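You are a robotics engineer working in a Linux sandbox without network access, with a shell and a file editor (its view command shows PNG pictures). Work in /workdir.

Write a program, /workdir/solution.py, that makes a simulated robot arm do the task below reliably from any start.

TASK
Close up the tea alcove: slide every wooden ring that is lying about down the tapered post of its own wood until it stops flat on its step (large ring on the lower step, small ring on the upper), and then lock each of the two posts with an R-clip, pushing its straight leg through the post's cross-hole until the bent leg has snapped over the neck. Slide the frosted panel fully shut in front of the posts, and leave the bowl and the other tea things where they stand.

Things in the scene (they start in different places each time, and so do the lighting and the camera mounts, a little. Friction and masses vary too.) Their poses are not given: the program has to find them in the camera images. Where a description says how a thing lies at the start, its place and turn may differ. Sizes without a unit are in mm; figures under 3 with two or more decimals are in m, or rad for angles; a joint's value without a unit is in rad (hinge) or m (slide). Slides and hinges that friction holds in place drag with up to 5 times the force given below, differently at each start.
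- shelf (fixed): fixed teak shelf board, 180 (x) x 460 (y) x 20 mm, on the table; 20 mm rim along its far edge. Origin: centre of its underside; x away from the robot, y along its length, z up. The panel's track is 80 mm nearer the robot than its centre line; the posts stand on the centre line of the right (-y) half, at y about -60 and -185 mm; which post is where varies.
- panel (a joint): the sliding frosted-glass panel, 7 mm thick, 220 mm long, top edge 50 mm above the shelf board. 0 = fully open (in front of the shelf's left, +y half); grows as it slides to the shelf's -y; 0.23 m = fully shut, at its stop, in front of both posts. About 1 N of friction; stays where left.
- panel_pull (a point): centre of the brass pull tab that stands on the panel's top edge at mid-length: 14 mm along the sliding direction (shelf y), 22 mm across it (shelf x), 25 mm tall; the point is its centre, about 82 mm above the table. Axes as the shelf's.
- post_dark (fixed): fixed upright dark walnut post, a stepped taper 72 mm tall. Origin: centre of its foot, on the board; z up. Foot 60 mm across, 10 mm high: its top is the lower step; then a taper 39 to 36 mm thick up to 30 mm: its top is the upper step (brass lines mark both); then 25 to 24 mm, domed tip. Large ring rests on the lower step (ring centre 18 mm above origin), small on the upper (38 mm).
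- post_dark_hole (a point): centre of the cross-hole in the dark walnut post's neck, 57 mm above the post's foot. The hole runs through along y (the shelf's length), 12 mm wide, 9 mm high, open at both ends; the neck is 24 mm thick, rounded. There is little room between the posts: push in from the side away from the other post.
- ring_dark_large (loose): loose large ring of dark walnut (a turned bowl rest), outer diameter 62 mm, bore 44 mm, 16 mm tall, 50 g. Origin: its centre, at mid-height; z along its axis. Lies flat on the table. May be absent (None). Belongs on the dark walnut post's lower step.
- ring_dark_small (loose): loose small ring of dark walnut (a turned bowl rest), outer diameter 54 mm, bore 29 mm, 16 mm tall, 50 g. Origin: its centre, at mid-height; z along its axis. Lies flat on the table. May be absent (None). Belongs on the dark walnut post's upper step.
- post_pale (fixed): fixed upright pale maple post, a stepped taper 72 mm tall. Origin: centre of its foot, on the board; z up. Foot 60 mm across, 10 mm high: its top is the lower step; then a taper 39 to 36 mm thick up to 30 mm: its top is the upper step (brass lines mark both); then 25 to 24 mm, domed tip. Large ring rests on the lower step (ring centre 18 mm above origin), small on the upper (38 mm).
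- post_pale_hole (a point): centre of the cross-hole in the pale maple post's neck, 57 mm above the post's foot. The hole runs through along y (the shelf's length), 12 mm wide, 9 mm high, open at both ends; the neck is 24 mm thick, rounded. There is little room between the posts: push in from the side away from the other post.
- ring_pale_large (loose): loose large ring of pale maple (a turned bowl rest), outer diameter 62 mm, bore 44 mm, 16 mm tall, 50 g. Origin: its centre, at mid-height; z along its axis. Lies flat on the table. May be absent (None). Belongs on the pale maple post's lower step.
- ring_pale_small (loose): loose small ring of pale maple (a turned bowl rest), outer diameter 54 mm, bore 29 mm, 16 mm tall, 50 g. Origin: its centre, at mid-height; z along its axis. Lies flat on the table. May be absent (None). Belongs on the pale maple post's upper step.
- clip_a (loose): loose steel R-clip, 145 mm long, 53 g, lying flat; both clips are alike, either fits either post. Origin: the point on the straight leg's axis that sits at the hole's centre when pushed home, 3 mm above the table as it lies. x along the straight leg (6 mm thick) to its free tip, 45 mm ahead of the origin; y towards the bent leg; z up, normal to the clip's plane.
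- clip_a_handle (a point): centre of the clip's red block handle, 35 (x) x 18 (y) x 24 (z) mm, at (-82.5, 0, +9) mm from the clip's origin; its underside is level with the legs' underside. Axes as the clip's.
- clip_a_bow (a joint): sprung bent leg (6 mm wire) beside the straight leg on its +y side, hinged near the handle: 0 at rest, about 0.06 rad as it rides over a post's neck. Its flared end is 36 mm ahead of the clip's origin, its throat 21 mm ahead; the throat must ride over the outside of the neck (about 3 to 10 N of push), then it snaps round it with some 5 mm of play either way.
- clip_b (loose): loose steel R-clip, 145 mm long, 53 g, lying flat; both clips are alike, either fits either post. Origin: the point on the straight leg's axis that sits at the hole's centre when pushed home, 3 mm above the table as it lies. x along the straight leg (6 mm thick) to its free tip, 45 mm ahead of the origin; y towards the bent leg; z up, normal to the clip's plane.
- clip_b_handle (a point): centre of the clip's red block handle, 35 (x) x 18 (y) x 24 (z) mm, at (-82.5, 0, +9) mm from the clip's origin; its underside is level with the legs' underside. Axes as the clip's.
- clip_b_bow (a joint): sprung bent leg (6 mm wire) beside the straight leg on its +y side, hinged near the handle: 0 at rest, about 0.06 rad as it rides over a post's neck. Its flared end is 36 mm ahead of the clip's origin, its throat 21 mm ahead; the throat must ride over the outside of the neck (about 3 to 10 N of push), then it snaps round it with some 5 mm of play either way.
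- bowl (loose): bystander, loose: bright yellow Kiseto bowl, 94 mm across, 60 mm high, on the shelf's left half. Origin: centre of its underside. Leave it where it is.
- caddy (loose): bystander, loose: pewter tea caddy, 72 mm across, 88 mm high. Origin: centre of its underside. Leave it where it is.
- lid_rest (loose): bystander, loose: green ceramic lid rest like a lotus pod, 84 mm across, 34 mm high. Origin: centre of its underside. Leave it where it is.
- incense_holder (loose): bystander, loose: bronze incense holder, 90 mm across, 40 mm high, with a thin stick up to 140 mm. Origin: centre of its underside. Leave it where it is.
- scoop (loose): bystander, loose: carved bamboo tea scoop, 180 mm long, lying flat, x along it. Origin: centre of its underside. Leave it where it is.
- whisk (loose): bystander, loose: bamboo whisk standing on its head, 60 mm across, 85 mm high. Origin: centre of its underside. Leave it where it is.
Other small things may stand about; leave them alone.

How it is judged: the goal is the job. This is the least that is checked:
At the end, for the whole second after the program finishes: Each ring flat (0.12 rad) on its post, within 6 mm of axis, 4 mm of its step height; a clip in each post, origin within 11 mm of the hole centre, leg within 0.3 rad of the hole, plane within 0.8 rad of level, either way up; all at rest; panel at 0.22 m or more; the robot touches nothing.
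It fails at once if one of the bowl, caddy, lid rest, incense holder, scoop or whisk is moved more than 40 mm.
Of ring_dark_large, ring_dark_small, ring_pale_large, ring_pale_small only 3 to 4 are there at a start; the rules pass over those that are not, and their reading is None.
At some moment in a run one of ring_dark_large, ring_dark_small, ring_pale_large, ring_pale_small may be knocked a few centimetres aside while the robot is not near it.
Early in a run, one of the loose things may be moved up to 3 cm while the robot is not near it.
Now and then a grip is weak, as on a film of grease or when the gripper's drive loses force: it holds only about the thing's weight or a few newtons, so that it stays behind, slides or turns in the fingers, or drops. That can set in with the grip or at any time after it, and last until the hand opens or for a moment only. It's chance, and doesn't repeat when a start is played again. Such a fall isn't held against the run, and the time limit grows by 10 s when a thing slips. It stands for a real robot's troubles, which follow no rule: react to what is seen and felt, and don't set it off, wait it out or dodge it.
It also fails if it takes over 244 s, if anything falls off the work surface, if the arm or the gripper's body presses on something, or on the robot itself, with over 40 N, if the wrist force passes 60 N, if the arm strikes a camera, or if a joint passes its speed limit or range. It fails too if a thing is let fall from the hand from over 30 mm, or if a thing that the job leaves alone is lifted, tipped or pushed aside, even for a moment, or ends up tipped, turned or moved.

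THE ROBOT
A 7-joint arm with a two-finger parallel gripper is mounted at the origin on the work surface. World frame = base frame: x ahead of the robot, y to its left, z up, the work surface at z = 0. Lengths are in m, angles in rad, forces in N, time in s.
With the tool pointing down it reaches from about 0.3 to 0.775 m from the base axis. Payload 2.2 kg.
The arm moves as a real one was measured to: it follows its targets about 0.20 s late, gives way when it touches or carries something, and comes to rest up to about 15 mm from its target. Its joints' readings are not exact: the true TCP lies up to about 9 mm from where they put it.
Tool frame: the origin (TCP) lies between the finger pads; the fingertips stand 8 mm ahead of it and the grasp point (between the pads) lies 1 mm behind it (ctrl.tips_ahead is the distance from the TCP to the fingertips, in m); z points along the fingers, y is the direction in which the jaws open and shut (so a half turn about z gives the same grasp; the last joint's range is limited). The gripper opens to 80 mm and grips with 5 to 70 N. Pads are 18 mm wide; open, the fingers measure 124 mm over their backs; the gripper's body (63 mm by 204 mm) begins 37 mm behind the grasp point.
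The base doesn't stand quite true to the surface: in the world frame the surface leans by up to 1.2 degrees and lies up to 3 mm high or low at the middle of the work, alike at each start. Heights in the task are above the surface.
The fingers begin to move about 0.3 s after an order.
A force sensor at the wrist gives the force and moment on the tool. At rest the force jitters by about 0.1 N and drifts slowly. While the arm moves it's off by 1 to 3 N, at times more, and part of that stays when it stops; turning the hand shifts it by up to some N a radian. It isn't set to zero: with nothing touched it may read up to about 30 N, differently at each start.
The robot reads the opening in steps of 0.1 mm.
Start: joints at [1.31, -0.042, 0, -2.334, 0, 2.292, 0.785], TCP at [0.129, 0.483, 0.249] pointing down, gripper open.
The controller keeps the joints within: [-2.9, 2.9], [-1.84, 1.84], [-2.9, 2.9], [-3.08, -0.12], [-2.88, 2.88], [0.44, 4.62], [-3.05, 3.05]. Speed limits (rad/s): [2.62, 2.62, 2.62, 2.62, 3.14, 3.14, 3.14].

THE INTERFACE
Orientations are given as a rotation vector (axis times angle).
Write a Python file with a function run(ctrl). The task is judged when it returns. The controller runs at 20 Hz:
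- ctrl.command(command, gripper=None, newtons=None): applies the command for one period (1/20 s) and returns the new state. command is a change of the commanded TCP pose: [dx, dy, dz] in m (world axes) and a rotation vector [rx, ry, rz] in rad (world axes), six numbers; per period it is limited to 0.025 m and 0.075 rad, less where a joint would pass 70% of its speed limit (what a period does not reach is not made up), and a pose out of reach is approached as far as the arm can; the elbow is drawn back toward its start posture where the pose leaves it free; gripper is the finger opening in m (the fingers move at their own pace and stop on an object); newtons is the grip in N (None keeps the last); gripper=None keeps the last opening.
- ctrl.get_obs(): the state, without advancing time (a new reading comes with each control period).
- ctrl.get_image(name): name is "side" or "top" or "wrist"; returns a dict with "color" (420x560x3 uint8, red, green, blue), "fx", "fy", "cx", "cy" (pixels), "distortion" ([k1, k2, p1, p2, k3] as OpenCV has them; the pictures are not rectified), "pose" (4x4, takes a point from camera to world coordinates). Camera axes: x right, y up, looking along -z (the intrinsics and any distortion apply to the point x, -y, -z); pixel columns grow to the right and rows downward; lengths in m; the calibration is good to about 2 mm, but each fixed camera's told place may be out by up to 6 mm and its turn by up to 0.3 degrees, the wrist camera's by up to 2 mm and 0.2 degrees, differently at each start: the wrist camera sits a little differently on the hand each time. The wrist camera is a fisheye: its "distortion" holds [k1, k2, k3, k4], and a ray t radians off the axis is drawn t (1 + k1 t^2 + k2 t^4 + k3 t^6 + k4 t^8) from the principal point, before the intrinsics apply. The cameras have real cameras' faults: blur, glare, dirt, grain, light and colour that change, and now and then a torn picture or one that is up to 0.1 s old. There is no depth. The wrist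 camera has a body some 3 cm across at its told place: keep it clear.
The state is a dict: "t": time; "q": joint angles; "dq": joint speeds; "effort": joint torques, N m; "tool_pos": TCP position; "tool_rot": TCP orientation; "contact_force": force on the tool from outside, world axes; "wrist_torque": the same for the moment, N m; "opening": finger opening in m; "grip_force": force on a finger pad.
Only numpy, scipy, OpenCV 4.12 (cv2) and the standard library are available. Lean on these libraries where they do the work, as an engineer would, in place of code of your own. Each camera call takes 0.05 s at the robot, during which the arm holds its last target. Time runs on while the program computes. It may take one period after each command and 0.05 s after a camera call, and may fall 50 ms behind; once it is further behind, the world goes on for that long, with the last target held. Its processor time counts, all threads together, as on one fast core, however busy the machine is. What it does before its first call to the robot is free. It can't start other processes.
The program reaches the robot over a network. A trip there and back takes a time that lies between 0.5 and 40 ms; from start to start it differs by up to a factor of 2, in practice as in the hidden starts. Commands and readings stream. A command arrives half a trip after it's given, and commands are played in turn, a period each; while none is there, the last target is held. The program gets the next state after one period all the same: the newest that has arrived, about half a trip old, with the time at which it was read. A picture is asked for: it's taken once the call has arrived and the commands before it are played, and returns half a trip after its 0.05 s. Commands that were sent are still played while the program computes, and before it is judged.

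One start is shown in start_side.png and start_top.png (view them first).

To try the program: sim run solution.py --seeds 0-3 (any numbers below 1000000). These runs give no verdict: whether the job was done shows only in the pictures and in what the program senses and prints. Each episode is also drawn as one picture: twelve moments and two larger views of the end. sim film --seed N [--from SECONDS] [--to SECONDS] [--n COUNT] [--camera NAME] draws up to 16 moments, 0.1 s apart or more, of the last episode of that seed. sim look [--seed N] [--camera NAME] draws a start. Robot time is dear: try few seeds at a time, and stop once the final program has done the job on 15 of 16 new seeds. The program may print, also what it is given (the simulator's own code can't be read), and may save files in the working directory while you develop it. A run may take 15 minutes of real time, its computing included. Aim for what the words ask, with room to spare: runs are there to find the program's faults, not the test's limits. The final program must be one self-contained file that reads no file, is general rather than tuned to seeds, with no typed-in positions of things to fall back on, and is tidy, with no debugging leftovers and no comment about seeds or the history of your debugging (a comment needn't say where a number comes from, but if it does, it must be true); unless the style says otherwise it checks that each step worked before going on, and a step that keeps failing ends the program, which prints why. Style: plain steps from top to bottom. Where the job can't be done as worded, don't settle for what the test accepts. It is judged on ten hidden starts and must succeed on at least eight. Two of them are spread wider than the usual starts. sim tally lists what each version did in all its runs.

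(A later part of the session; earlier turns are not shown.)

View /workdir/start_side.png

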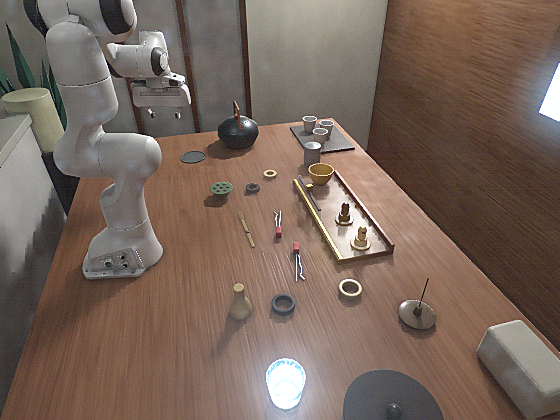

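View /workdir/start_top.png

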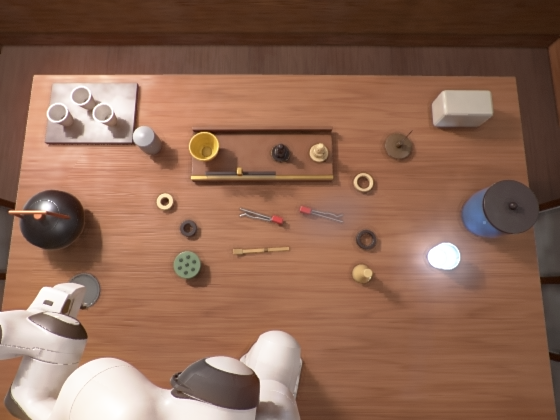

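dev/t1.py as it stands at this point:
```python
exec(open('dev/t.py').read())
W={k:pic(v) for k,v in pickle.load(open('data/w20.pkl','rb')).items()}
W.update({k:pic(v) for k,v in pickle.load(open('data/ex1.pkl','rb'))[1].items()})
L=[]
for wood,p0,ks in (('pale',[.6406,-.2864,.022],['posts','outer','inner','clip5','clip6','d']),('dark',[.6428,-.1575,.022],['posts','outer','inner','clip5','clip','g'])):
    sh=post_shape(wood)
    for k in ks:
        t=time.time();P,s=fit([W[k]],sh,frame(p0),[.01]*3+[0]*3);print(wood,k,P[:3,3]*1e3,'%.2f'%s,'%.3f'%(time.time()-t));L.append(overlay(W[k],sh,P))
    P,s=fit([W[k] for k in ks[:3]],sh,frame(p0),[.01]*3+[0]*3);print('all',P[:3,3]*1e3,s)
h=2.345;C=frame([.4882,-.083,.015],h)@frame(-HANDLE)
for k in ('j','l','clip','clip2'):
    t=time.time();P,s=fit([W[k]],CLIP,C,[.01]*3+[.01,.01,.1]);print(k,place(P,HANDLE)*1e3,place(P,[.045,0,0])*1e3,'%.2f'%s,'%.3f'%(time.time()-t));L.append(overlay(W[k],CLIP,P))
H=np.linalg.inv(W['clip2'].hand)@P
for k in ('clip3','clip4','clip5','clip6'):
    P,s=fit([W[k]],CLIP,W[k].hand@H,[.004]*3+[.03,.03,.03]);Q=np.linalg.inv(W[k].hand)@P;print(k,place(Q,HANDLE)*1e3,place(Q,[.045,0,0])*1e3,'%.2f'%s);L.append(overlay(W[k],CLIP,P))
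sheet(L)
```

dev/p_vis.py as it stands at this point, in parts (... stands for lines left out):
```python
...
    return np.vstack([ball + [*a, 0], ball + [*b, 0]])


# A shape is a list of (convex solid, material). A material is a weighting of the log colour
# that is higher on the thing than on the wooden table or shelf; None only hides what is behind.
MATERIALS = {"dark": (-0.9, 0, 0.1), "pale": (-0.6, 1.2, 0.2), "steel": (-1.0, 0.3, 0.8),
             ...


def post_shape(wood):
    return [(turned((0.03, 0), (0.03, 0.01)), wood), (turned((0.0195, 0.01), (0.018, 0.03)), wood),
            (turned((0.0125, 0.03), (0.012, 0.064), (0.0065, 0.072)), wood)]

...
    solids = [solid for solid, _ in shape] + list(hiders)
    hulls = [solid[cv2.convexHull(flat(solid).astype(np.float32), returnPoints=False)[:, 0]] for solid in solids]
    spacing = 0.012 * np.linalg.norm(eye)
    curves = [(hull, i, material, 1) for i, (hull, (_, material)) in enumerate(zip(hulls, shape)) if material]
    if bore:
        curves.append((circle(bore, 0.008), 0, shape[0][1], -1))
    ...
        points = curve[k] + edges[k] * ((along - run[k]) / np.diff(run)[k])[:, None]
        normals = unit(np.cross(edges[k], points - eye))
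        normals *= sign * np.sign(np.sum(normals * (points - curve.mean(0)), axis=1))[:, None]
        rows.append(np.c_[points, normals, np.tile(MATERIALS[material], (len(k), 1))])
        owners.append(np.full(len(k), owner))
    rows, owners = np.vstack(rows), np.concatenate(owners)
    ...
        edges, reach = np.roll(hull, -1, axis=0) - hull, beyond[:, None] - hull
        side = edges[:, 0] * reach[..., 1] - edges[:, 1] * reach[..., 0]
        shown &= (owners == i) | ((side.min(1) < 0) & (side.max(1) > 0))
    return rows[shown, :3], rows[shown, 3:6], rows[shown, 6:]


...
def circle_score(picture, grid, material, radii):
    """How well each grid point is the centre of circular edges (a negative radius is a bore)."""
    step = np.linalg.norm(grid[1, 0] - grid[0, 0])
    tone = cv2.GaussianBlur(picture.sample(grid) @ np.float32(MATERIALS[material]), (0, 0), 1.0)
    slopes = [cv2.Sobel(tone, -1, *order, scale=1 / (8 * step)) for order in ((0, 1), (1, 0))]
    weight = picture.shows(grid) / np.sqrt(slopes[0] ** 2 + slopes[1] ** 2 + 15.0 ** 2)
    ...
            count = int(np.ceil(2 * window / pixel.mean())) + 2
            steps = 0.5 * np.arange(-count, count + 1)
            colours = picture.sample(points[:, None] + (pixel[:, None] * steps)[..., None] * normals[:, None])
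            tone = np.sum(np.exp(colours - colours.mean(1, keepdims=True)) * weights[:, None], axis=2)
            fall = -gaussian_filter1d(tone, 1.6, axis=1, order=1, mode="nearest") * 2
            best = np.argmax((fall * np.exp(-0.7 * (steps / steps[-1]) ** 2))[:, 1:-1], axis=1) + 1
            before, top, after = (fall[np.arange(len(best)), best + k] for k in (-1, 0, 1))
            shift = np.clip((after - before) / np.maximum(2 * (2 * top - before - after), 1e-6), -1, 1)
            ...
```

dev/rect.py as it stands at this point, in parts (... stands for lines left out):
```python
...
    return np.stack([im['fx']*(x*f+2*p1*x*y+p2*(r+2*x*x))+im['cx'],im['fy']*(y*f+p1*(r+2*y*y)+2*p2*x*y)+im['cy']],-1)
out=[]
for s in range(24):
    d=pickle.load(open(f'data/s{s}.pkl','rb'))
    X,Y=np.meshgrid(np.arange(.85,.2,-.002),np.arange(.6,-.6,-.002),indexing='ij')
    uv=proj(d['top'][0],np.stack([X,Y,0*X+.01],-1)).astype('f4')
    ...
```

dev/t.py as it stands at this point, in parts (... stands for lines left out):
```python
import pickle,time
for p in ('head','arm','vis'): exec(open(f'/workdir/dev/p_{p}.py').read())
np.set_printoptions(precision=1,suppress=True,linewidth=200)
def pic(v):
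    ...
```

```bash
cd /workdir; python3 - <<'E'
s=open('dev/p_vis.py').read()
a=s.index('# A shape is a list');b=s.index('PULL =')
s=s[:a]+'''# A shape is a list of (convex solid, material). A material is a pair of colour weightings, at least
# one of which is higher on the thing than on the wood of the table or the shelf behind it.
MATERIALS = {"dark": [(-0.9, 0, 0.1), (-1.2, 0.3, 0.9)], "pale": [(-0.6, 1.2, 0.2), (-1.5, 2.5, -1.0)],
             "steel": [(-1.0, 0.3, 0.8)] * 2, "red": [(1.0, -1.1, 0)] * 2,
             "brass": [(-0.2, 1.2, -0.9), (0.3, 0.7, -1.0)], "bronze": [(-3.0, 2.8, 0), (-0.8, 0, 0)]}
BOW = [(-0.064, 0.002), (-0.058, 0.0085), (-0.0205, 0.011), (-0.0095, 0.0148), (0.0105, 0.0148),
       (0.021, 0.0105), (0.036, 0.022)]
CLIP = ([(box(HANDLE, (0.035, 0.018, 0.024)), "red"), (wire((-0.065, 0), (0.045, 0)), "steel")]
        + [(wire(a, b), "steel") for a, b in zip(BOW, BOW[1:])])
'''+s[b:]
s=s.replace('''    return [(turned((0.03, 0), (0.03, 0.01)), wood),''','''    foot = 0.03 if wood == "pale" else 0.0287  # the brass line on the dark foot looks like the board
    return [(turned((foot, 0.004), (foot, 0.01)), wood),''')
s=s.replace("np.tile(MATERIALS[material], (len(k), 1))","np.tile(np.ravel(MATERIALS[material]), (len(k), 1))")
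s=s.replace("rows[shown, 6:]","rows[shown, 6:].reshape(-1, 2, 3)")
s=s.replace("np.float32(MATERIALS[material])","np.float32(MATERIALS[material][0])")
s=s.replace('''            tone = np.sum(np.exp(colours - colours.mean(1, keepdims=True)) * weights[:, None], axis=2)
            fall = -gaussian_filter1d(tone, 1.6, axis=1, order=1, mode="nearest") * 2
''','''            tones = np.exp(colours - colours.mean(1, keepdims=True)) @ weights.transpose(0, 2, 1)
            fall = np.max(-2 * gaussian_filter1d(tones, 1.6, axis=1, order=1, mode="nearest"), axis=2)
''')
s=s.replace("in enumerate(zip(hulls, shape)) if material]","in enumerate(zip(hulls, shape))]")
open('dev/p_vis.py','w').write(s)
E
cat > dev/p_find.py <<'E'
# ---------------------------------------------------------------- finding things

def on_bench(points):
    """Which points lie where the hand can work."""
    distance = np.hypot(points[..., 0], points[..., 1])
    return (distance > 0.25) & (distance < 0.8) & (points[..., 0] > 0.05)


def find_posts(picture):
    """Rough foot centres of the two posts: a dark and a pale disc with the brass track before them."""
    grid = plan_grid(frame((0.6, 0, 0.03)), 0.22, 0.5, 0.0025)
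    discs = [[(score, grid[at]) for score, at in peaks(circle_score(picture, grid, wood, [0.03])[0], 8, 12)]
             for wood in WOODS]
    best, posts = 0.0, None
    for (dark_score, dark), (pale_score, pale) in product(*discs):
        along = (dark - pale) * np.sign(dark[1] - pale[1])
        yaw = np.arctan2(-along[0], along[1])
        if abs(np.linalg.norm(along) - 0.125) > 0.025 or abs(yaw) > 0.7:
            continue
        strip = plan_grid(frame((dark + pale) / 2, yaw) @ frame((-0.08, 0, -0.006)), 0.03, 0.09, 0.003)
        profile = np.median(picture.sample(strip) @ MATERIALS["brass"][0], axis=1)
        score = dark_score + pale_score + min(1.0, 5 * (profile[5:-5].max() - max(profile[:3].mean(), profile[-3:].mean())))
        if score > best:
            best, posts = score, {"dark": dark - [0, 0, 0.01], "pale": pale - [0, 0, 0.01]}
    return best, posts


def find_rings(picture, centre, span, posts):
    """Rings lying about in a square round a centre, as {(wood, size): (quality, pose)}."""
    grid = plan_grid(frame(centre + [0, 0, 0.006]), span, span, 0.0025)
    free = on_bench(grid)
    for post in posts.values():
        free &= np.linalg.norm(grid[..., :2] - post[:2], axis=2) > 0.035
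    found = {}
    for wood in WOODS:
        scores = circle_score(picture, grid, wood, [r for outer, bore, _ in RINGS.values() for r in (outer, -bore)])
        both = np.maximum(scores[0] + scores[1], scores[2] + scores[3]) * free
        for score, at in peaks(both, 4, 16):
            if score < 0.6:
                break
            fits = {size: fit([picture], ring_shape(wood, size), frame(grid[at] - [0, 0, 0.006]),
                              [0.005, 0.005, 0.005, 0, 0, 0], 0.005, bore=RINGS[size][1]) for size in RINGS}
            size = max(fits, key=lambda s: fits[s][1])
            pose, support = fits[size]
            quality = support * min(1.0, score / 1.2)
            DEBUG('ring?', wood, size, grid[at] * 1e3, pose[:3, 3] * 1e3, '%.2f' % score, ['%.2f' % s[at] for s in scores], ['%.2f' % f[1] for f in fits.values()])
            if quality > max(0.4, found.get((wood, size), (0,))[0]):
                found[wood, size] = quality, pose
    return found


def find_clips(picture, centre, span):
    """Clips lying in a square round a centre, as a list of (quality, pose), the best first."""
    grid = plan_grid(frame(centre), span, span, 0.003)
    tone = picture.sample(grid) @ np.float32(MATERIALS["red"][0])
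    red = (cv2.GaussianBlur(tone, (0, 0), 2.5) - cv2.blur(tone, (25, 25))) * picture.shows(grid) * on_bench(grid)
    yaws = np.linspace(-np.pi, np.pi, 120, endpoint=False)
    along = np.linspace(0.03, 0.115, 18)[:, None, None]
    across = np.array([-0.014, 0, 0.011, 0.028])[:, None]
    legs = np.stack([along * np.cos(yaws) - across * np.sin(yaws), along * np.sin(yaws) + across * np.cos(yaws),
                     np.full((18, 4, 120), -0.009)], -1)
    found = []
    for score, at in peaks(red, 3, 12):
        if score < 0.12:
            break
        steel = (picture.sample((grid[at] + legs).reshape(18, -1, 3)) @ MATERIALS["steel"][0]).reshape(18, 4, 120)
        contrast = np.clip(steel[:, 1:3].mean(1) - steel[:, ::3].mean(1), -0.2, 0.2).mean(0)
        yaw = yaws[np.argmax(gaussian_filter1d(contrast, 1, mode="wrap"))]
        pose, support = fit([picture], CLIP, frame(grid[at], yaw) @ frame(-HANDLE), [0.008] * 3 + [0, 0, 0.1])
        DEBUG('clip?', grid[at] * 1e3, place(pose, HANDLE) * 1e3, '%.2f %.2f %.2f %.2f' % (score, contrast.max(), heading(pose), support))
        if support > 0.35:
            found.append((support, pose))
    return sorted(found, key=lambda item: -item[0])


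def find_stick(picture, shelf):
    """Foot of the incense stick if its holder stands by the shelf's right end, else None."""
    grid = plan_grid(shelf @ frame((0, -0.38, 0.008)), 0.18, 0.16, 0.003)
    score = circle_score(picture, grid, "bronze", [0.045])[0]
    score[:, -14:] = 0
    value, at = next(peaks(score, 1, 1))
    pose, support = fit([picture], HOLDER, frame(grid[at] - [0, 0, 0.008]), [0.005, 0.005, 0.002, 0, 0, 0], 0.005)
    DEBUG('stick', grid[at] * 1e3, pose[:3, 3] * 1e3, '%.2f %.2f' % (value, support))
    return pose[:3, 3] if value > 0.35 else None
E
echo 'WOODS = ("dark", "pale")' >> dev/p_head.py
sed -i "s/('head','arm','vis')/('head','arm','vis','find')/" dev/t.py; echo 'DEBUG=print' >> dev/t.py
cat > dev/t2.py <<'E'
exec(open('dev/t.py').read())
for s in range(24):
    d=pickle.load(open(f'data/s{s}.pkl','rb'));t=time.time();b,p=find_posts(Picture(d['top'][0]));print(s,'%.2f'%b,p['dark']*1e3,p['pale']*1e3,'%.3f'%(time.time()-t))
for s in (0,2,5,7,9,17,20):
    print('==',s);W={k:pic(v) for k,v in pickle.load(open(f'data/w{s}.pkl','rb')).items()}
    b,posts=find_posts(W['top']);print(b,posts['dark']*1e3,posts['pale']*1e3);b,p=find_posts(W['sv1']);print(b,p['dark']*1e3,p['pale']*1e3)
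    for k in ('sv0','sv1','sv2'):
        t=time.time();c=np.r_[W[k].eye[:2],.008];r=find_rings(W[k],c,.28,posts);t1=time.time();cl=find_clips(W[k],c+[0,0,.006],.28);print(k,list(r),len(cl),'%.2f %.2f'%(t1-t,time.time()-t1))
E
python3 dev/t1.py; python3 dev/t2.py
```

```text
pale posts [ 642.3 -285.    22. ] 0.91 0.017
pale outer [ 642.  -285.1   23.1] 1.00 0.015
pale inner [ 642.4 -286.3   21.7] 0.94 0.014
pale clip5 [ 642.9 -284.2   22.1] 0.92 0.016
pale clip6 [ 640.7 -279.9   17.6] 0.68 0.016
pale d [ 641.2 -289.8   19.8] 0.98 0.014
all [ 642.2 -285.    22.7] 0.9476190476190476
dark posts [ 643.3 -159.8   24.7] 0.87 0.014
dark outer [ 642.9 -157.4   20. ] 0.84 0.014
dark inner [ 643.4 -158.8   26. ] 0.99 0.014
dark clip5 [ 645.1 -156.6   20.6] 0.76 0.015
dark clip [ 641.3 -154.2   26.7] 0.73 0.015
dark g [ 644.2 -158.8   25.8] 0.76 0.017
all [ 643.3 -159.2   22.9] 0.8872549019607843
j [488.6 -79.8  11.2] [402.1  13.9   2.4] 0.84 0.029
l [490.9 -79.9  11.8] [403.8  13.2   2.3] 0.68 0.038
clip [488.8 -79.7  12.1] [402.3  13.9   3.3] 0.80 0.028
clip2 [486.2 -80.2  10.5] [400.8  14.5   1.9] 0.70 0.031
clip3 [-1.1 -2.2 15.6] [   5.  -129.8   21.5] 0.74
clip4 [-1.2 -3.7 15.8] [   5.  -131.2   21.2] 0.89
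clip5 [-1.5 -5.9 16. ] [   2.8 -133.5   22.7] 0.87
clip6 [-1.3 -5.1 15.9] [   3.6 -132.7   21.4] 0.89
0 2.67 [ 687.5 -150.    20. ] [697.5 -22.5  20. ] 0.048
1 2.69 [687.5   0.   20. ] [ 702.5 -122.5   20. ] 0.038
2 2.46 [647.5  -2.5  20. ] [ 637.5 -125.    20. ] 0.037
3 2.64 [640.  -32.5  20. ] [ 640. -155.   20.] 0.038
4 2.58 [ 650. -260.   20.] [ 657.5 -132.5   20. ] 0.038
5 2.76 [680.   32.5  20. ] [677.5 -90.   20. ] 0.038
6 2.21 [695.  10.  20.] [ 690.  -112.5   20. ] 0.039
7 2.79 [ 670. -180.   20.] [675. -55.  20.] 0.036
8 2.79 [ 690.  -187.5   20. ] [685. -60.  20.] 0.037
9 2.58 [ 695.  -127.5   20. ] [692.5   0.   20. ] 0.037
10 2.69 [ 692.5 -147.5   20. ] [697.5 -20.   20. ] 0.037
11 1.97 [ 665. -175.   20.] [675.  -47.5  20. ] 0.037
12 2.61 [695. -50.  20.] [705.  75.  20.] 0.037
13 2.68 [652.5 -27.5  20. ] [ 647.5 -152.5   20. ] 0.037
14 2.77 [605. -65.  20.] [ 610.  -187.5   20. ] 0.039
15 2.57 [ 667.5 -237.5   20. ] [ 682.5 -115.    20. ] 0.036
16 2.59 [ 672.5 -217.5   20. ] [677.5 -90.   20. ] 0.035
17 2.69 [ 640. -300.   20.] [ 640. -175.   20.] 0.037
18 2.66 [695.  20.  20.] [ 690.  -102.5   20. ] 0.037
19 2.49 [ 667.5 -252.5   20. ] [ 675. -125.   20.] 0.035
20 2.81 [ 637.5 -160.    20. ] [ 637.5 -282.5   20. ] 0.038
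21 2.57 [660.  -87.5  20. ] [ 650. -210.   20.] 0.037
22 2.79 [700.  -27.5  20. ] [ 697.5 -152.5   20. ] 0.035
23 2.45 [ 680. -125.   20.] [ 670.  -247.5   20. ] 0.036
== 0
2.6723586122194924 [ 687.5 -150.    20. ] [697.5 -22.5  20. ]
2.488110601902008 [ 695. -160.   20.] [702.5 -27.5  20. ]
ring? dark large [293.3 286.4  14. ] [292.2 285.5   7.7] 0.88 ['0.50', '0.38', '0.19', '0.04'] ['0.33', '0.15']
ring? dark small [480.8 483.9  14. ] [482.5 486.8  10. ] 0.78 ['0.33', '-0.16', '0.30', '0.48'] ['0.40', '0.40']
ring? dark small [660.8 256.4  14. ] [665.5 256.   11.3] 0.75 ['0.23', '0.04', '0.22', '0.53'] ['0.24', '0.36']
ring? dark large [140.8 276.4  14. ] [140.8 276.4   8. ] 0.71 ['0.45', '-0.36', '0.50', '0.21'] ['0.00', '0.00']
ring? pale small [488.3 501.4  14. ] [487.3 501.5   8.5] 1.90 ['0.88', '-0.25', '0.94', '0.96'] ['0.61', '0.87']
ring? pale small [473.3 351.4  14. ] [476.  351.1   9. ] 1.32 ['-0.05', '-0.11', '0.45', '0.87'] ['0.36', '0.54']
ring? pale small [690.8 121.4  14. ] [688.9 122.5   5.6] 0.70 ['0.24', '-0.08', '0.24', '0.47'] ['0.19', '0.23']
ring? pale large [305.8 276.4  14. ] [304.6 277.7   8.8] 0.68 ['0.42', '0.26', '0.20', '0.09'] ['0.28', '0.28']
clip? [516.3 153.9  14. ] [511.9 159.   14.5] 0.26 0.20 2.17 0.90
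clip? [699.3  99.9  14. ] [696.7  90.2  15.9] 0.21 0.20 -1.67 0.46
clip? [699.3 195.9  14. ] [712.2 191.8  11.7] 0.19 0.14 -1.63 0.41
sv0 [('pale', 'small')] 3 0.21 0.07
ring? dark small [512.8 164.8  14. ] [511.4 166.3   8.9] 0.91 ['0.34', '0.12', '0.27', '0.64'] ['0.21', '0.24']
ring? dark small [680.3 217.3  14. ] [680.5 215.5   6.8] 0.79 ['0.06', '0.29', '0.05', '0.75'] ['0.26', '0.27']
ring? dark small [645.3 164.8  14. ] [644.4 164.1   7.1] 0.78 ['0.29', '-0.10', '0.30', '0.48'] ['0.18', '0.22']
ring? dark large [ 280.3 -180.2   14. ] [ 280.3 -180.2    8. ] 0.77 ['0.55', '-0.23', '0.49', '0.28'] ['0.00', '0.00']
ring? pale large [ 495.3 -177.7   14. ] [ 495.  -178.5    7.7] 1.73 ['0.88', '0.85', '0.22', '0.55'] ['0.81', '0.66']
ring? pale small [665.3 197.3  14. ] [665.1 197.2   8.1] 0.91 ['0.30', '0.21', '0.24', '0.67'] ['0.27', '0.32']
ring? pale small [670.3 237.3  14. ] [671.4 237.2   8.3] 0.77 ['0.45', '0.10', '0.30', '0.47'] ['0.30', '0.33']
ring? pale small [755.3 219.8  14. ] [754.1 219.1   6.5] 0.71 ['0.29', '-0.30', '0.48', '0.23'] ['0.27', '0.34']
clip? [489.8  -0.2  14. ] [489.8  -2.5  12.3] 0.31 0.20 -1.29 0.92
clip? [516.8 155.8  14. ] [511.2 159.8  15.6] 0.20 0.20 2.17 0.87
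clip? [252.8 260.8  14. ] [249.7 259.3  14.2] 0.14 0.13 1.45 0.23
sv1 [('pale', 'large')] 2 0.20 0.07
ring? dark small [ 612.7 -177.1   14. ] [ 613.1 -177.7    7.8] 0.85 ['0.28', '-0.10', '0.28', '0.58'] ['0.15', '0.26']
ring? dark small [ 492.7 -194.6   14. ] [ 491.2 -195.6    7.3] 0.82 ['0.48', '0.34', '0.23', '0.50'] ['0.41', '0.42']
ring? dark large [297.7 -59.6  14. ] [297.7 -59.6   8. ] 0.72 ['0.38', '-0.16', '0.41', '0.31'] ['0.00', '0.00']
ring? dark small [ 297.7 -334.6   14. ] [ 298.3 -332.7    7.4] 0.68 ['0.39', '-0.20', '0.33', '0.34'] ['0.08', '0.16']
ring? pale large [ 495.2 -177.1   14. ] [ 495.4 -178.     6.1] 1.88 ['0.93', '0.94', '0.24', '0.56'] ['0.85', '0.46']
ring? pale small [ 295.2 -314.6   14. ] [ 295.5 -316.8    8.9] 0.81 ['0.51', '-0.30', '0.59', '0.22'] ['0.38', '0.47']
ring? pale small [ 630.2 -167.1   14. ] [ 632.2 -164.    10.8] 0.67 ['0.45', '-0.29', '0.48', '0.20'] ['0.23', '0.30']
ring? pale small [ 505.2 -219.6   14. ] [ 503.3 -219.7    7.2] 0.60 ['0.01', '0.02', '0.06', '0.54'] ['0.14', '0.24']
sv2 [('pale', 'large')] 0 0.20 0.01
== 2
2.455488840738931 [647.5  -2.5  20. ] [ 637.5 -125.    20. ]
2.509965876738228 [655.   -7.5  20. ] [ 635. -130.   20.]
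ring? dark small [538.3 371.5  14. ] [542.2 372.3   9.5] 1.06 ['0.53', '-0.24', '0.54', '0.52'] ['0.30', '0.41']
ring? dark large [273.3 291.5  14. ] [273.4 291.1   7.2] 0.85 ['0.49', '0.36', '0.20', '0.10'] ['0.25', '0.20']
ring? dark large [645.8 224.   14. ] [642.4 226.3   4. ] 0.78 ['0.31', '-0.15', '0.33', '0.46'] ['0.34', '0.20']
ring? dark large [145.8 281.5  14. ] [145.8 281.5   8. ] 0.66 ['0.50', '-0.40', '0.60', '0.06'] ['0.00', '0.00']
ring? pale small [545.8 386.5  14. ] [544.3 386.9   9.3] 1.91 ['0.82', '-0.25', '0.94', '0.96'] ['0.57', '0.82']
ring? pale small [615.8 246.5  14. ] [613.7 243.5   7.3] 0.69 ['0.31', '-0.09', '0.37', '0.32'] ['0.31', '0.45']
ring? pale large [263.3 301.5  14. ] [262.8 299.8   8.2] 0.61 ['0.31', '0.30', '0.07', '0.14'] ['0.30', '0.20']
clip? [465.3  64.   14. ] [463.8  67.1   9.8] 0.28 0.20 1.56 0.92
clip? [618.3 112.   14. ] [622.  104.6  16.1] 0.14 0.19 -1.66 0.39
sv0 [('pale', 'small')] 2 0.18 0.05
ring? dark small [595.5 232.3  14. ] [596.5 232.3   8. ] 0.98 ['0.15', '0.21', '0.14', '0.84'] ['0.21', '0.32']
ring? dark small [460.5  72.3  14. ] [459.7  72.4   8.1] 0.86 ['0.28', '-0.08', '0.36', '0.50'] ['0.18', '0.19']
ring? dark large [ 675.5 -182.7   14. ] [ 672.2 -185.9    7.4] 0.83 ['-0.03', '0.42', '-0.02', '0.85'] ['0.31', '0.31']
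ring? dark large [280.5 134.8  14. ] [280.5 134.8   8. ] 0.74 ['0.60', '-0.36', '0.55', '0.19'] ['0.00', '0.00']
ring? pale small [593.  209.8  14. ] [592.1 209.7   7.9] 0.89 ['0.12', '0.11', '0.12', '0.78'] ['0.15', '0.32']
ring? pale small [603.  249.8  14. ] [605.  251.7   9.5] 0.69 ['0.28', '-0.14', '0.35', '0.34'] ['0.22', '0.23']
ring? pale large [683.  282.3  14. ] [685.  283.8  10.2] 0.61 ['0.17', '-0.23', '0.37', '0.24'] ['0.14', '0.09']
clip? [463.   71.8  14. ] [463.1  72.5   9.3] 0.34 0.20 1.56 0.84
clip? [478.  -81.2  14. ] [478.5 -81.1  10.7] 0.30 0.20 -1.61 0.82
sv1 [] 2 0.17 0.05
ring? dark large [ 597.8 -362.2   14. ] [ 602.6 -361.5   10.2] 1.38 ['0.86', '0.52', '0.54', '0.73'] ['0.63', '0.59']
ring? dark large [307.8 -64.7  14. ] [307.8 -64.7   8. ] 0.81 ['0.62', '-0.37', '0.60', '0.21'] ['0.00', '0.00']
ring? dark small [ 562.8 -159.7   14. ] [ 566.7 -157.5   10.4] 0.79 ['0.28', '-0.16', '0.29', '0.49'] ['0.20', '0.20']
ring? dark large [ 295.3 -252.2   14. ] [ 291.  -256.7    8.8] 0.70 ['0.18', '0.05', '0.17', '0.53'] ['0.20', '0.14']
ring? pale small [ 605.3 -359.7   14. ] [ 605.9 -362.    10.4] 1.02 ['0.35', '0.67', '-0.14', '0.18'] ['0.51', '0.51']
ring? pale small [ 400.3 -389.7   14. ] [ 400.3 -390.9    8. ] 0.78 ['-0.06', '-0.13', '0.24', '0.53'] ['0.15', '0.32']
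ring? pale small [350.3 -39.7  14. ] [346.2 -38.6   9.7] 0.72 ['0.21', '-0.21', '0.39', '0.33'] ['0.24', '0.30']
ring? pale small [ 575.3 -147.2   14. ] [ 578.4 -143.6   11.3] 0.70 ['0.37', '-0.32', '0.50', '0.20'] ['0.10', '0.23']
clip? [480.3 -87.7  14. ] [477.7 -83.6  13.4] 0.21 0.20 -1.60 0.89
sv2 [('dark', 'large'), ('pale', 'small')] 1 0.20 0.03
== 5
2.7600870728492737 [680.   32.5  20. ] [677.5 -90.   20. ]
2.594730854034424 [687.5  22.5  20. ] [690. -95.  20.]
ring? dark small [443.3 264.   14. ] [440.  261.7   7.5] 1.59 ['0.92', '-0.78', '0.92', '0.67'] ['0.39', '0.52']
ring? dark small [550.8 359.   14. ] [549.8 361.2   8.9] 1.15 ['0.61', '0.54', '0.19', '0.46'] ['0.44', '0.45']
ring? dark small [640.8 319.   14. ] [640.8 319.3   8. ] 0.92 ['0.23', '0.03', '0.20', '0.72'] ['0.24', '0.36']
ring? dark large [258.3 236.5  14. ] [259.4 236.3   6.5] 0.92 ['0.54', '0.38', '0.26', '0.19'] ['0.37', '0.29']
ring? pale large [563.3 366.5  14. ] [561.3 366.8   9.1] 1.86 ['0.90', '0.96', '-0.12', '0.48'] ['0.82', '0.51']
ring? pale small [565.8 136.5  14. ] [567.1 137.7   8.1] 0.74 ['0.11', '0.29', '0.01', '0.73'] ['0.30', '0.43']
ring? pale small [658.3 324.   14. ] [659.2 322.5   8.5] 0.73 ['0.21', '0.03', '0.17', '0.56'] ['0.40', '0.41']
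ring? pale small [325.8  54.   14. ] [326.6  53.6   8. ] 0.70 ['-0.03', '0.26', '0.02', '0.68'] ['0.11', '0.24']
clip? [507.3 127.   14. ] [509.6 120.8  15.5] 0.48 0.15 -1.71 0.84
clip? [603.3  97.   14. ] [604.   95.   12.8] 0.26 0.11 1.04 0.30
clip? [612.3 307.   14. ] [613.8 302.9  14.2] 0.26 0.12 2.37 0.23
sv0 [('dark', 'small'), ('pale', 'large')] 1 0.22 0.07
ring? dark small [455.5 257.   14. ] [453.6 263.7  12.5] 1.39 ['0.84', '-0.70', '0.90', '0.50'] ['0.46', '0.79']
ring? dark large [628. 247.  14.] [633.7 249.4  10.8] 0.91 ['0.36', '-0.17', '0.39', '0.51'] ['0.45', '0.40']
ring? dark large [280.5 137.   14. ] [280.5 137.    8. ] 0.90 ['0.48', '0.03', '0.41', '0.50'] ['0.00', '0.00']
ring? dark small [ 650.5 -133.    14. ] [ 650.  -132.9    8.1] 0.86 ['0.53', '0.01', '0.39', '0.48'] ['0.32', '0.34']
ring? pale large [ 715.5 -115.5   14. ] [ 710.1 -113.8    5.3] 0.91 ['0.31', '-0.29', '0.42', '0.49'] ['0.39', '0.37']
ring? pale large [648.  249.5  14. ] [651.1 246.    6.1] 0.87 ['0.15', '0.40', '0.02', '0.85'] ['0.44', '0.35']
ring? pale small [605.5 164.5  14. ] [605.5 164.4   7.3] 0.83 ['-0.02', '-0.01', '0.23', '0.60'] ['0.30', '0.40']
ring? pale small [605.5 104.5  14. ] [604.7 102.3   7.6] 0.83 ['0.05', '-0.16', '0.22', '0.61'] ['0.27', '0.31']
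clip? [ 505.  -195.5   14. ] [ 504.9 -192.8   13.6] 0.50 0.20 1.50 0.93
clip? [511.  116.5  14. ] [511.7 117.3  11.5] 0.45 0.20 -1.71 0.94
clip? [649.  245.5  14. ] [646.6 239.6   7.9] 0.38 0.20 -1.62 0.38
sv1 [('dark', 'small')] 3 0.19 0.05
ring? dark small [ 540.3 -422.3   14. ] [ 541.8 -422.8    9. ] 0.98 ['0.49', '-0.27', '0.52', '0.46'] ['0.33', '0.43']
ring? dark small [ 615.3 -129.8   14. ] [ 615.2 -127.9    9. ] 0.96 ['0.35', '-0.02', '0.29', '0.67'] ['0.42', '0.45']
ring? dark large [305.3 -64.8  14. ] [305.3 -64.8   8. ] 0.94 ['0.53', '-0.19', '0.51', '0.42'] ['0.00', '0.00']
ring? dark small [ 507.8 -194.8   14. ] [ 505.2 -193.7    8.2] 0.82 ['0.31', '0.05', '0.21', '0.60'] ['0.21', '0.33']
ring? pale small [ 552.8 -409.8   14. ] [ 553.7 -411.     6.9] 1.95 ['0.84', '-0.51', '0.97', '0.97'] ['0.28', '0.81']
ring? pale small [ 332.8 -232.3   14. ] [ 330.8 -230.4   10.2] 1.02 ['0.43', '-0.26', '0.62', '0.40'] ['0.52', '0.58']
ring? pale large [595.3 -82.3  14. ] [596.1 -83.9   7.2] 0.80 ['0.17', '0.22', '0.17', '0.63'] ['0.33', '0.30']
ring? pale small [595.3 -34.8  14. ] [597.3 -34.6   9.1] 0.71 ['0.20', '0.26', '0.11', '0.60'] ['0.29', '0.34']
clip? [ 501.3 -207.8   14. ] [ 503.4 -200.    14.8] 0.42 0.19 1.51 0.90
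clip? [ 594.3 -144.8   14. ] [ 593.  -146.6   15. ] 0.18 0.12 1.79 0.24
clip? [ 657.3 -444.8   14. ] [ 655.8 -450.5   15.8] 0.18 0.13 -0.66 0.25
sv2 [('pale', 'small')] 1 0.13 0.05
== 7
2.789783000946045 [ 670. -180.   20.] [675. -55.  20.]
2.597461760044098 [ 682.5 -190.    20. ] [685.  -57.5  20. ]
ring? dark large [588.3 316.5  14. ] [593.5 317.5  10.4] 1.38 ['0.83', '0.55', '0.37', '0.81'] ['0.76', '0.38']
ring? dark small [630.8 224.   14. ] [628.2 222.    6.8] 0.93 ['0.26', '-0.08', '0.28', '0.66'] ['0.18', '0.33']
ring? dark large [240.8 264.   14. ] [240.6 263.3   6.7] 0.93 ['0.53', '0.39', '0.21', '0.15'] ['0.34', '0.28']
ring? dark large [523.3  99.   14. ] [519.4 100.3   4.9] 0.77 ['0.16', '0.60', '-0.02', '0.71'] ['0.32', '0.24']
ring? pale large [573.3 406.5  14. ] [573.8 406.8  10.1] 1.84 ['0.87', '0.96', '-0.10', '0.53'] ['0.81', '0.49']
ring? pale large [590.8 319.   14. ] [594.  318.9  10.1] 0.82 ['0.16', '0.66', '-0.27', '-0.47'] ['0.40', '0.30']
ring? pale large [648.3 214.   14. ] [652.1 216.3   9.7] 0.69 ['0.35', '-0.26', '0.37', '0.32'] ['0.30', '0.29']
ring? pale large [690.8 156.5  14. ] [693.  157.4   9.2] 0.65 ['0.02', '-0.17', '0.25', '0.40'] ['0.28', '0.21']
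clip? [516.3 106.   14. ] [518.7 103.2  12.3] 0.45 0.20 -3.00 0.89
clip? [183.3 271.   14. ] [179.  270.4  16.3] 0.14 0.11 2.55 0.20
clip? [600.3  94.   14. ] [598.5  95.   12.2] 0.12 0.12 -1.06 0.16
sv0 [('dark', 'large'), ('pale', 'large')] 1 0.18 0.06
ring? dark large [ 698.  -202.9   14. ] [ 693.7 -202.8    6.1] 1.01 ['0.74', '-0.21', '0.67', '0.34'] ['0.68', '0.59']
ring? dark large [518.  107.1  14. ] [517.1 108.5   7.5] 0.99 ['0.26', '0.04', '0.28', '0.71'] ['0.21', '0.18']
ring? dark large [278.  139.6  14. ] [278.  139.6   8. ] 0.92 ['0.58', '-0.19', '0.54', '0.38'] ['0.00', '0.00']
ring? dark large [ 285.5 -172.9   14. ] [ 285.4 -176.4    9.8] 0.87 ['0.57', '-0.19', '0.47', '0.40'] ['0.00', '0.00']
ring? pale small [633.  129.6  14. ] [634.7 128.5   7.6] 1.00 ['0.27', '-0.08', '0.33', '0.67'] ['0.17', '0.31']
ring? pale large [638.  169.6  14. ] [644.2 171.6  11. ] 0.83 ['0.48', '0.00', '0.36', '0.47'] ['0.32', '0.28']
ring? pale small [605.5 232.1  14. ] [602.6 233.1   8.1] 0.76 ['0.28', '-0.05', '0.31', '0.45'] ['0.27', '0.28']
ring? pale large [288.  152.1  14. ] [288.  152.1   8. ] 0.72 ['0.22', '0.50', '-0.11', '0.21'] ['0.00', '0.00']
clip? [ 466.  -204.4   14. ] [ 465.1 -202.9   12.7] 0.36 0.20 1.19 0.90
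clip? [520.  104.6  14. ] [517.6 105.   12.3] 0.36 0.20 -2.96 0.93
clip? [ 763.  -228.4   14. ] [ 762.9 -229.4   15.1] 0.13 0.08 2.50 0.19
sv1 [('dark', 'large')] 2 0.15 0.06
ring? dark small [ 565.2 -440.    14. ] [ 572.1 -444.5   12.3] 1.11 ['0.75', '-0.64', '0.82', '0.28'] ['0.50', '0.74']
ring? dark small [ 342.7 -275.    14. ] [ 340.8 -273.2    8.4] 0.96 ['0.52', '-0.31', '0.53', '0.43'] ['0.24', '0.30']
ring? dark small [ 510.2 -397.5   14. ] [ 511.5 -396.7    8.2] 0.89 ['0.31', '-0.20', '0.41', '0.48'] ['0.27', '0.37']
ring? dark small [ 602.7 -212.5   14. ] [ 602.  -210.4    8.2] 0.88 ['0.31', '-0.14', '0.30', '0.58'] ['0.21', '0.24']
ring? pale small [ 512.7 -380.    14. ] [ 512.3 -380.4    6.3] 1.93 ['0.78', '-0.49', '0.97', '0.96'] ['0.60', '0.83']
ring? pale small [ 337.7 -252.5   14. ] [ 339.4 -256.2    8. ] 1.12 ['0.51', '-0.04', '0.55', '0.57'] ['0.48', '0.61']
ring? pale small [ 572.7 -442.5   14. ] [ 576.  -447.1   10.3] 1.02 ['-0.38', '-0.04', '0.13', '0.89'] ['0.22', '0.53']
ring? pale small [ 585.2 -147.5   14. ] [ 583.9 -146.7    7.6] 0.64 ['0.05', '0.20', '0.04', '0.60'] ['0.14', '0.29']
clip? [ 465.2 -205.    14. ] [ 464.5 -205.    12.5] 0.38 0.20 1.20 0.92
sv2 [('dark', 'small'), ('pale', 'small')] 1 0.19 0.03
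== 9
2.58374069134394 [ 695.  -127.5   20. ] [692.5   0.   20. ]
2.462315022945404 [ 710.  -142.5   20. ] [697.5 -10.   20. ]
ring? dark small [598.3 399.   14. ] [600.7 397.5   9.1] 1.42 ['0.88', '-0.39', '0.83', '0.59'] ['0.41', '0.46']
ring? dark small [460.8 301.5  14. ] [463.3 301.5   7.7] 1.07 ['0.40', '-0.26', '0.53', '0.54'] ['0.28', '0.50']
ring? dark small [480.8  91.5  14. ] [481.6  91.9   7.8] 1.03 ['0.39', '0.14', '0.29', '0.74'] ['0.26', '0.34']
ring? dark large [278.3 214.   14. ] [278.6 213.    8.2] 0.86 ['0.46', '0.40', '0.18', '0.13'] ['0.33', '0.33']
ring? pale small [470.8 314.   14. ] [470.9 312.9   9. ] 1.94 ['0.73', '-0.35', '0.96', '0.98'] ['0.61', '1.00']
ring? pale small [608.3 409.   14. ] [612.9 409.6  10.5] 1.19 ['0.07', '0.17', '0.26', '0.93'] ['0.44', '0.65']
ring? pale large [143.3 296.5  14. ] [143.3 296.5   8. ] 0.72 ['0.22', '-0.32', '0.39', '0.32'] ['0.00', '0.00']
ring? pale large [638.3 244.   14. ] [637.  238.3   7.5] 0.71 ['0.27', '-0.21', '0.39', '0.32'] ['0.41', '0.39']
clip? [477.3  97.   14. ] [477.9  96.6  13.2] 0.41 0.20 -0.89 0.87
clip? [654.3 106.   14. ] [660.6 102.3  16.3] 0.15 0.19 -1.52 0.35
sv0 [('dark', 'small'), ('pale', 'small')] 1 0.17 0.04
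ring? dark small [ 553.  -237.9   14. ] [ 553.2 -242.2   13.2] 1.23 ['0.79', '0.43', '0.44', '0.55'] ['0.66', '0.92']
ring? dark small [530.5 -65.4  14. ] [525.5 -64.6   8.2] 1.11 ['0.40', '0.00', '0.40', '0.71'] ['0.19', '0.31']
ring? dark small [293.  229.6  14. ] [291.  230.3   9.9] 1.05 ['0.59', '-0.19', '0.57', '0.48'] ['0.33', '0.40']
ring? dark large [275.5 139.6  14. ] [275.5 139.6   8. ] 0.98 ['0.50', '-0.19', '0.48', '0.50'] ['0.00', '0.00']
ring? pale small [628.  204.6  14. ] [628.9 205.7   9.2] 0.86 ['0.31', '0.09', '0.22', '0.64'] ['0.22', '0.32']
ring? pale large [295.5 152.1  14. ] [295.5 152.1   8. ] 0.74 ['0.24', '-0.40', '0.43', '0.31'] ['0.00', '0.00']
ring? pale small [285.5 202.1  14. ] [285.8 202.    7.7] 0.71 ['0.05', '0.09', '0.16', '0.55'] ['0.14', '0.17']
ring? pale large [ 298.  -187.9   14. ] [ 298.  -187.9    8. ] 0.68 ['0.17', '-0.14', '0.26', '0.43'] ['0.00', '0.00']
clip? [529.  -63.4  14. ] [530.1 -61.8  12. ] 0.37 0.20 2.90 0.89
clip? [478.   95.6  14. ] [477.6  96.6  10.8] 0.34 0.20 -0.89 0.91
clip? [ 784.  -156.4   14. ] [ 779.4 -158.1   11.6] 0.13 0.09 -0.81 0.17
sv1 [('dark', 'small')] 2 0.14 0.06
ring? dark small [ 547.8 -252.3   14. ] [ 550.4 -251.7    9.3] 1.43 ['0.87', '0.30', '0.60', '0.83'] ['0.45', '0.50']
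ring? dark small [ 625.3 -169.8   14. ] [ 624.5 -170.     7.3] 0.96 ['0.34', '-0.05', '0.30', '0.65'] ['0.37', '0.40']
ring? dark small [ 645.3 -462.3   14. ] [ 644.6 -466.7   10. ] 0.78 ['0.40', '0.38', '0.10', '0.43'] ['0.29', '0.34']
ring? dark small [ 607.8 -329.8   14. ] [ 607.8 -332.2    8.9] 0.78 ['0.48', '0.29', '0.20', '0.43'] ['0.29', '0.33']
ring? pale large [ 615.3 -314.8   14. ] [ 615.7 -316.5    7.9] 1.84 ['0.91', '0.93', '0.19', '0.71'] ['0.79', '0.48']
ring? pale small [ 552.8 -242.3   14. ] [ 553.8 -242.3   10.1] 0.76 ['0.08', '0.68', '-0.24', '0.18'] ['0.52', '0.53']
ring? pale small [ 642.8 -154.8   14. ] [ 644.1 -152.9    9.4] 0.67 ['0.53', '-0.31', '0.52', '0.16'] ['0.29', '0.32']
ring? pale small [ 272.8 -274.8   14. ] [ 273.8 -274.9    8.5] 0.63 ['0.44', '-0.15', '0.49', '0.14'] ['0.36', '0.46']
clip? [528.3 -72.8  14. ] [528.5 -66.7  12.9] 0.36 0.19 2.93 0.90
sv2 [('dark', 'small'), ('pale', 'large')] 1 0.19 0.02
== 17
2.6944168408711766 [ 640. -300.   20.] [ 640. -175.   20.]
2.6340969800949097 [ 662.5 -330.    20. ] [ 660. -190.   20.]
ring? dark small [433.3 166.5  14. ] [431.2 167.6   7.2] 1.10 ['0.33', '0.21', '0.31', '0.79'] ['0.26', '0.34']
ring? dark large [298.3 224.   14. ] [297.9 223.4   7.1] 0.95 ['0.55', '0.39', '0.23', '0.12'] ['0.36', '0.22']
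ring? dark small [563.3 356.5  14. ] [562.1 364.2   8.5] 0.88 ['0.43', '0.45', '0.04', '-0.07'] ['0.49', '0.67']
ring? dark small [428.3 246.5  14. ] [425.9 247.    6. ] 0.86 ['0.22', '-0.17', '0.38', '0.48'] ['0.47', '0.59']
ring? pale small [418.3 259.   14. ] [418.6 257.7   8.2] 1.95 ['0.77', '-0.43', '0.97', '0.98'] ['0.60', '0.92']
ring? pale large [560.8 369.   14. ] [561.1 369.    9.5] 1.89 ['0.92', '0.97', '-0.09', '0.21'] ['0.81', '0.56']
ring? pale large [138.3 299.   14. ] [138.3 299.    8. ] 0.69 ['0.29', '0.40', '0.08', '0.14'] ['0.00', '0.00']
ring? pale small [303.3 239.   14. ] [304.3 239.2   6.8] 0.67 ['0.37', '0.29', '0.14', '0.10'] ['0.24', '0.31']
clip? [432.3 166.   14. ] [433.  169.5  12.7] 0.55 0.20 0.59 0.88
clip? [315.3  49.   14. ] [315.3  49.   14. ] 0.16 0.12 -1.88 0.00
clip? [558.3 376.   14. ] [562.4 373.5  15.2] 0.13 0.04 -1.01 0.11
sv0 [('dark', 'small'), ('pale', 'small'), ('pale', 'large')] 1 0.17 0.05
ring? dark small [ 473.  -260.2   14. ] [ 471.2 -267.7   16.2] 1.20 ['0.69', '-0.32', '0.65', '0.55'] ['0.48', '0.76']
ring? dark small [430.5 242.3  14. ] [426.7 244.8  10.8] 1.12 ['0.56', '-0.25', '0.56', '0.56'] ['0.57', '0.65']
ring? dark small [318.  217.3  14. ] [319.7 217.8   7.3] 1.00 ['0.50', '-0.09', '0.46', '0.53'] ['0.35', '0.50']
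ring? dark large [515.5 -40.2  14. ] [510.9 -47.5   8.8] 0.91 ['0.33', '0.06', '0.30', '0.62'] ['0.21', '0.16']
ring? pale small [420.5 257.3  14. ] [421.1 257.1   6.5] 1.93 ['0.67', '-0.64', '0.95', '0.98'] ['0.34', '0.80']
ring? pale small [ 665.5 -202.7   14. ] [ 667.9 -203.1   11.5] 1.03 ['0.78', '0.25', '0.32', '-0.25'] ['0.57', '0.75']
ring? pale small [600.5 -87.7  14. ] [599.8 -89.    8.7] 0.94 ['0.20', '-0.01', '0.23', '0.71'] ['0.18', '0.34']
ring? pale small [603.  -45.2  14. ] [602.9 -44.8   8. ] 0.87 ['0.14', '0.19', '0.15', '0.72'] ['0.18', '0.24']
clip? [439.  161.8  14. ] [434.9 169.9  12.2] 0.62 0.19 0.59 0.95
clip? [520.  -42.2  14. ] [516.2 -39.6  14.1] 0.49 0.20 2.14 0.90
clip? [253.  290.8  14. ] [253.7 290.7  15. ] 0.22 0.07 -0.19 0.16
sv1 [('dark', 'small'), ('pale', 'small')] 2 0.18 0.06
ring? dark large [ 470.3 -282.2   14. ] [ 468.7 -274.8    7.9] 1.64 ['0.91', '0.35', '0.74', '0.90'] ['0.90', '0.52']
ring? dark large [ 675.3 -314.7   14. ] [ 674.1 -318.5    7.2] 1.28 ['0.78', '-0.37', '0.82', '0.46'] ['0.58', '0.50']
ring? dark large [520.3 -39.7  14. ] [521.  -42.1   5.8] 0.94 ['0.35', '-0.25', '0.44', '0.50'] ['0.36', '0.33']
ring? dark large [300.3 -44.7  14. ] [300.3 -44.7   8. ] 0.86 ['0.42', '0.05', '0.33', '0.53'] ['0.00', '0.00']
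ring? pale small [ 672.8 -187.2   14. ] [ 675.  -183.4   12. ] 1.08 ['0.67', '0.41', '0.30', '0.45'] ['0.44', '0.56']
ring? pale small [ 687.8 -317.2   14. ] [ 685.  -318.3    6.1] 0.84 ['-0.11', '0.15', '0.01', '0.83'] ['0.38', '0.52']
ring? pale small [ 255.3 -297.2   14. ] [ 258.2 -300.4    7.3] 0.82 ['0.42', '-0.38', '0.56', '0.26'] ['0.42', '0.57']
ring? pale large [ 600.3 -154.7   14. ] [ 605.2 -157.4    8.7] 0.77 ['0.27', '0.04', '0.24', '0.52'] ['0.27', '0.23']
clip? [516.3 -57.7  14. ] [515.7 -49.1  16. ] 0.57 0.20 2.16 0.76
clip? [ 684.3 -318.7   14. ] [ 679.2 -316.7    9.7] 0.18 0.10 -0.07 0.32
clip? [333.3 -87.7  14. ] [333.3 -87.7  14. ] 0.13 0.16 2.20 0.00
sv2 [('dark', 'large'), ('pale', 'small')] 1 0.17 0.04
== 20
2.809747854868573 [ 637.5 -160.    20. ] [ 637.5 -282.5   20. ]
2.6538890600204468 [ 652.5 -167.5   20. ] [ 645.  -287.5   20. ]
ring? dark large [500.8 471.5  14. ] [498.4 476.7  12. ] 1.30 ['0.82', '0.41', '0.51', '0.80'] ['0.67', '0.59']
ring? dark large [278.3 306.5  14. ] [278.  305.3   7.2] 0.94 ['0.53', '0.41', '0.19', '0.06'] ['0.33', '0.23']
ring? dark large [145.8 284.   14. ] [145.8 284.    8. ] 0.92 ['0.64', '-0.34', '0.67', '0.25'] ['0.00', '0.00']
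ring? dark small [418.3 339.   14. ] [417.5 341.1   8.2] 0.85 ['0.36', '-0.25', '0.43', '0.42'] ['0.22', '0.33']
ring? pale small [418.3 354.   14. ] [417.7 354.2   9.6] 1.96 ['0.73', '-0.40', '0.97', '0.98'] ['0.59', '1.00']
ring? pale small [500.8 481.5  14. ] [502.1 482.   10.3] 1.15 ['0.38', '0.78', '-0.37', '0.06'] ['0.48', '0.53']
ring? pale small [590.8 106.5  14. ] [591.4 107.6   7.3] 0.87 ['0.42', '-0.24', '0.43', '0.44'] ['0.28', '0.34']
ring? pale large [285.8 321.5  14. ] [284.9 319.9   8.5] 0.68 ['0.38', '0.30', '0.12', '0.10'] ['0.31', '0.27']
clip? [450.3 163.   14. ] [447.8 166.3  13.3] 0.48 0.20 2.13 0.91
clip? [507.3 487.   14. ] [510.8 486.6  13.7] 0.21 0.06 1.54 0.33
clip? [138.3 610.   14. ] [136.5 609.8  15.1] 0.14 0.13 0.46 0.16
sv0 [('dark', 'large'), ('pale', 'small')] 1 0.17 0.06
ring? dark small [493.  -82.6  14. ] [495.3 -85.4   9.2] 1.07 ['0.40', '0.03', '0.36', '0.70'] ['0.20', '0.30']
ring? dark large [ 288.  -177.6   14. ] [ 288.  -177.6    8. ] 0.88 ['0.53', '-0.24', '0.46', '0.42'] ['0.00', '0.00']
ring? dark small [575.5  -0.1  14. ] [577.5   1.1   8. ] 0.88 ['0.24', '-0.02', '0.27', '0.61'] ['0.18', '0.28']
ring? dark large [288.  134.9  14. ] [288.  134.9   8. ] 0.87 ['0.58', '-0.20', '0.51', '0.35'] ['0.00', '0.00']
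ring? pale large [ 428.  -165.1   14. ] [ 426.9 -167.4    6.6] 1.84 ['0.94', '0.90', '0.33', '0.63'] ['0.88', '0.56']
ring? pale large [583.   22.4  14. ] [588.2  20.6   8.4] 0.79 ['0.32', '-0.18', '0.38', '0.41'] ['0.21', '0.21']
ring? pale large [285.5 152.4  14. ] [285.5 152.4   8. ] 0.76 ['0.31', '0.45', '0.01', '0.34'] ['0.00', '0.00']
ring? pale small [660.5  84.9  14. ] [662.3  83.3   8.7] 0.75 ['0.18', '0.58', '0.03', '-0.14'] ['0.27', '0.27']
clip? [493.  -81.1  14. ] [491.9 -79.8  13.9] 0.49 0.20 2.31 0.90
clip? [436.  146.9  14. ] [432.7 152.8  17.4] 0.43 0.16 2.13 0.88
clip? [736.   44.9  14. ] [749.7  46.6  12.5] 0.21 0.10 -1.51 0.41
sv1 [('pale', 'large')] 3 0.15 0.06
ring? dark small [ 462.8 -484.7   14. ] [ 463.6 -493.6   12.5] 1.07 ['0.69', '-0.65', '0.84', '0.23'] ['0.32', '0.68']
ring? dark large [ 427.8 -184.7   14. ] [ 427.7 -184.2    9.7] 0.99 ['0.56', '0.43', '0.30', '0.54'] ['0.43', '0.40']
ring? dark large [310.3 -64.7  14. ] [310.3 -64.7   8. ] 0.88 ['0.58', '-0.19', '0.52', '0.36'] ['0.00', '0.00']
ring? dark small [ 320.3 -272.2   14. ] [ 319.7 -269.3    8.8] 0.87 ['0.51', '-0.35', '0.54', '0.32'] ['0.18', '0.31']
ring? pale large [ 427.8 -169.7   14. ] [ 427.4 -168.4    5.1] 1.88 ['0.94', '0.94', '0.26', '0.52'] ['0.83', '0.52']
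ring? pale small [ 317.8 -252.2   14. ] [ 318.6 -252.5    9.6] 1.00 ['0.46', '0.20', '0.45', '0.55'] ['0.48', '0.63']
ring? pale large [ 322.8 -522.2   14. ] [ 323.  -523.5    8.8] 0.73 ['0.45', '-0.24', '0.53', '0.20'] ['0.21', '0.12']
ring? pale small [ 607.8 -339.7   14. ] [ 607.5 -340.1    8.2] 0.70 ['0.14', '-0.05', '0.23', '0.48'] ['0.26', '0.35']
clip? [489.3 -93.7  14. ] [492.5 -85.2  13.4] 0.67 0.18 2.33 0.95
clip? [ 684.3 -132.7   14. ] [ 681.5 -127.2   15.1] 0.16 0.11 0.49 0.33
clip? [ 432.3 -165.7   14. ] [ 423.5 -165.3   13.8] 0.15 0.09 1.10 0.20
sv2 [('dark', 'small'), ('pale', 'large'), ('pale', 'small')] 1 0.17 0.06
```

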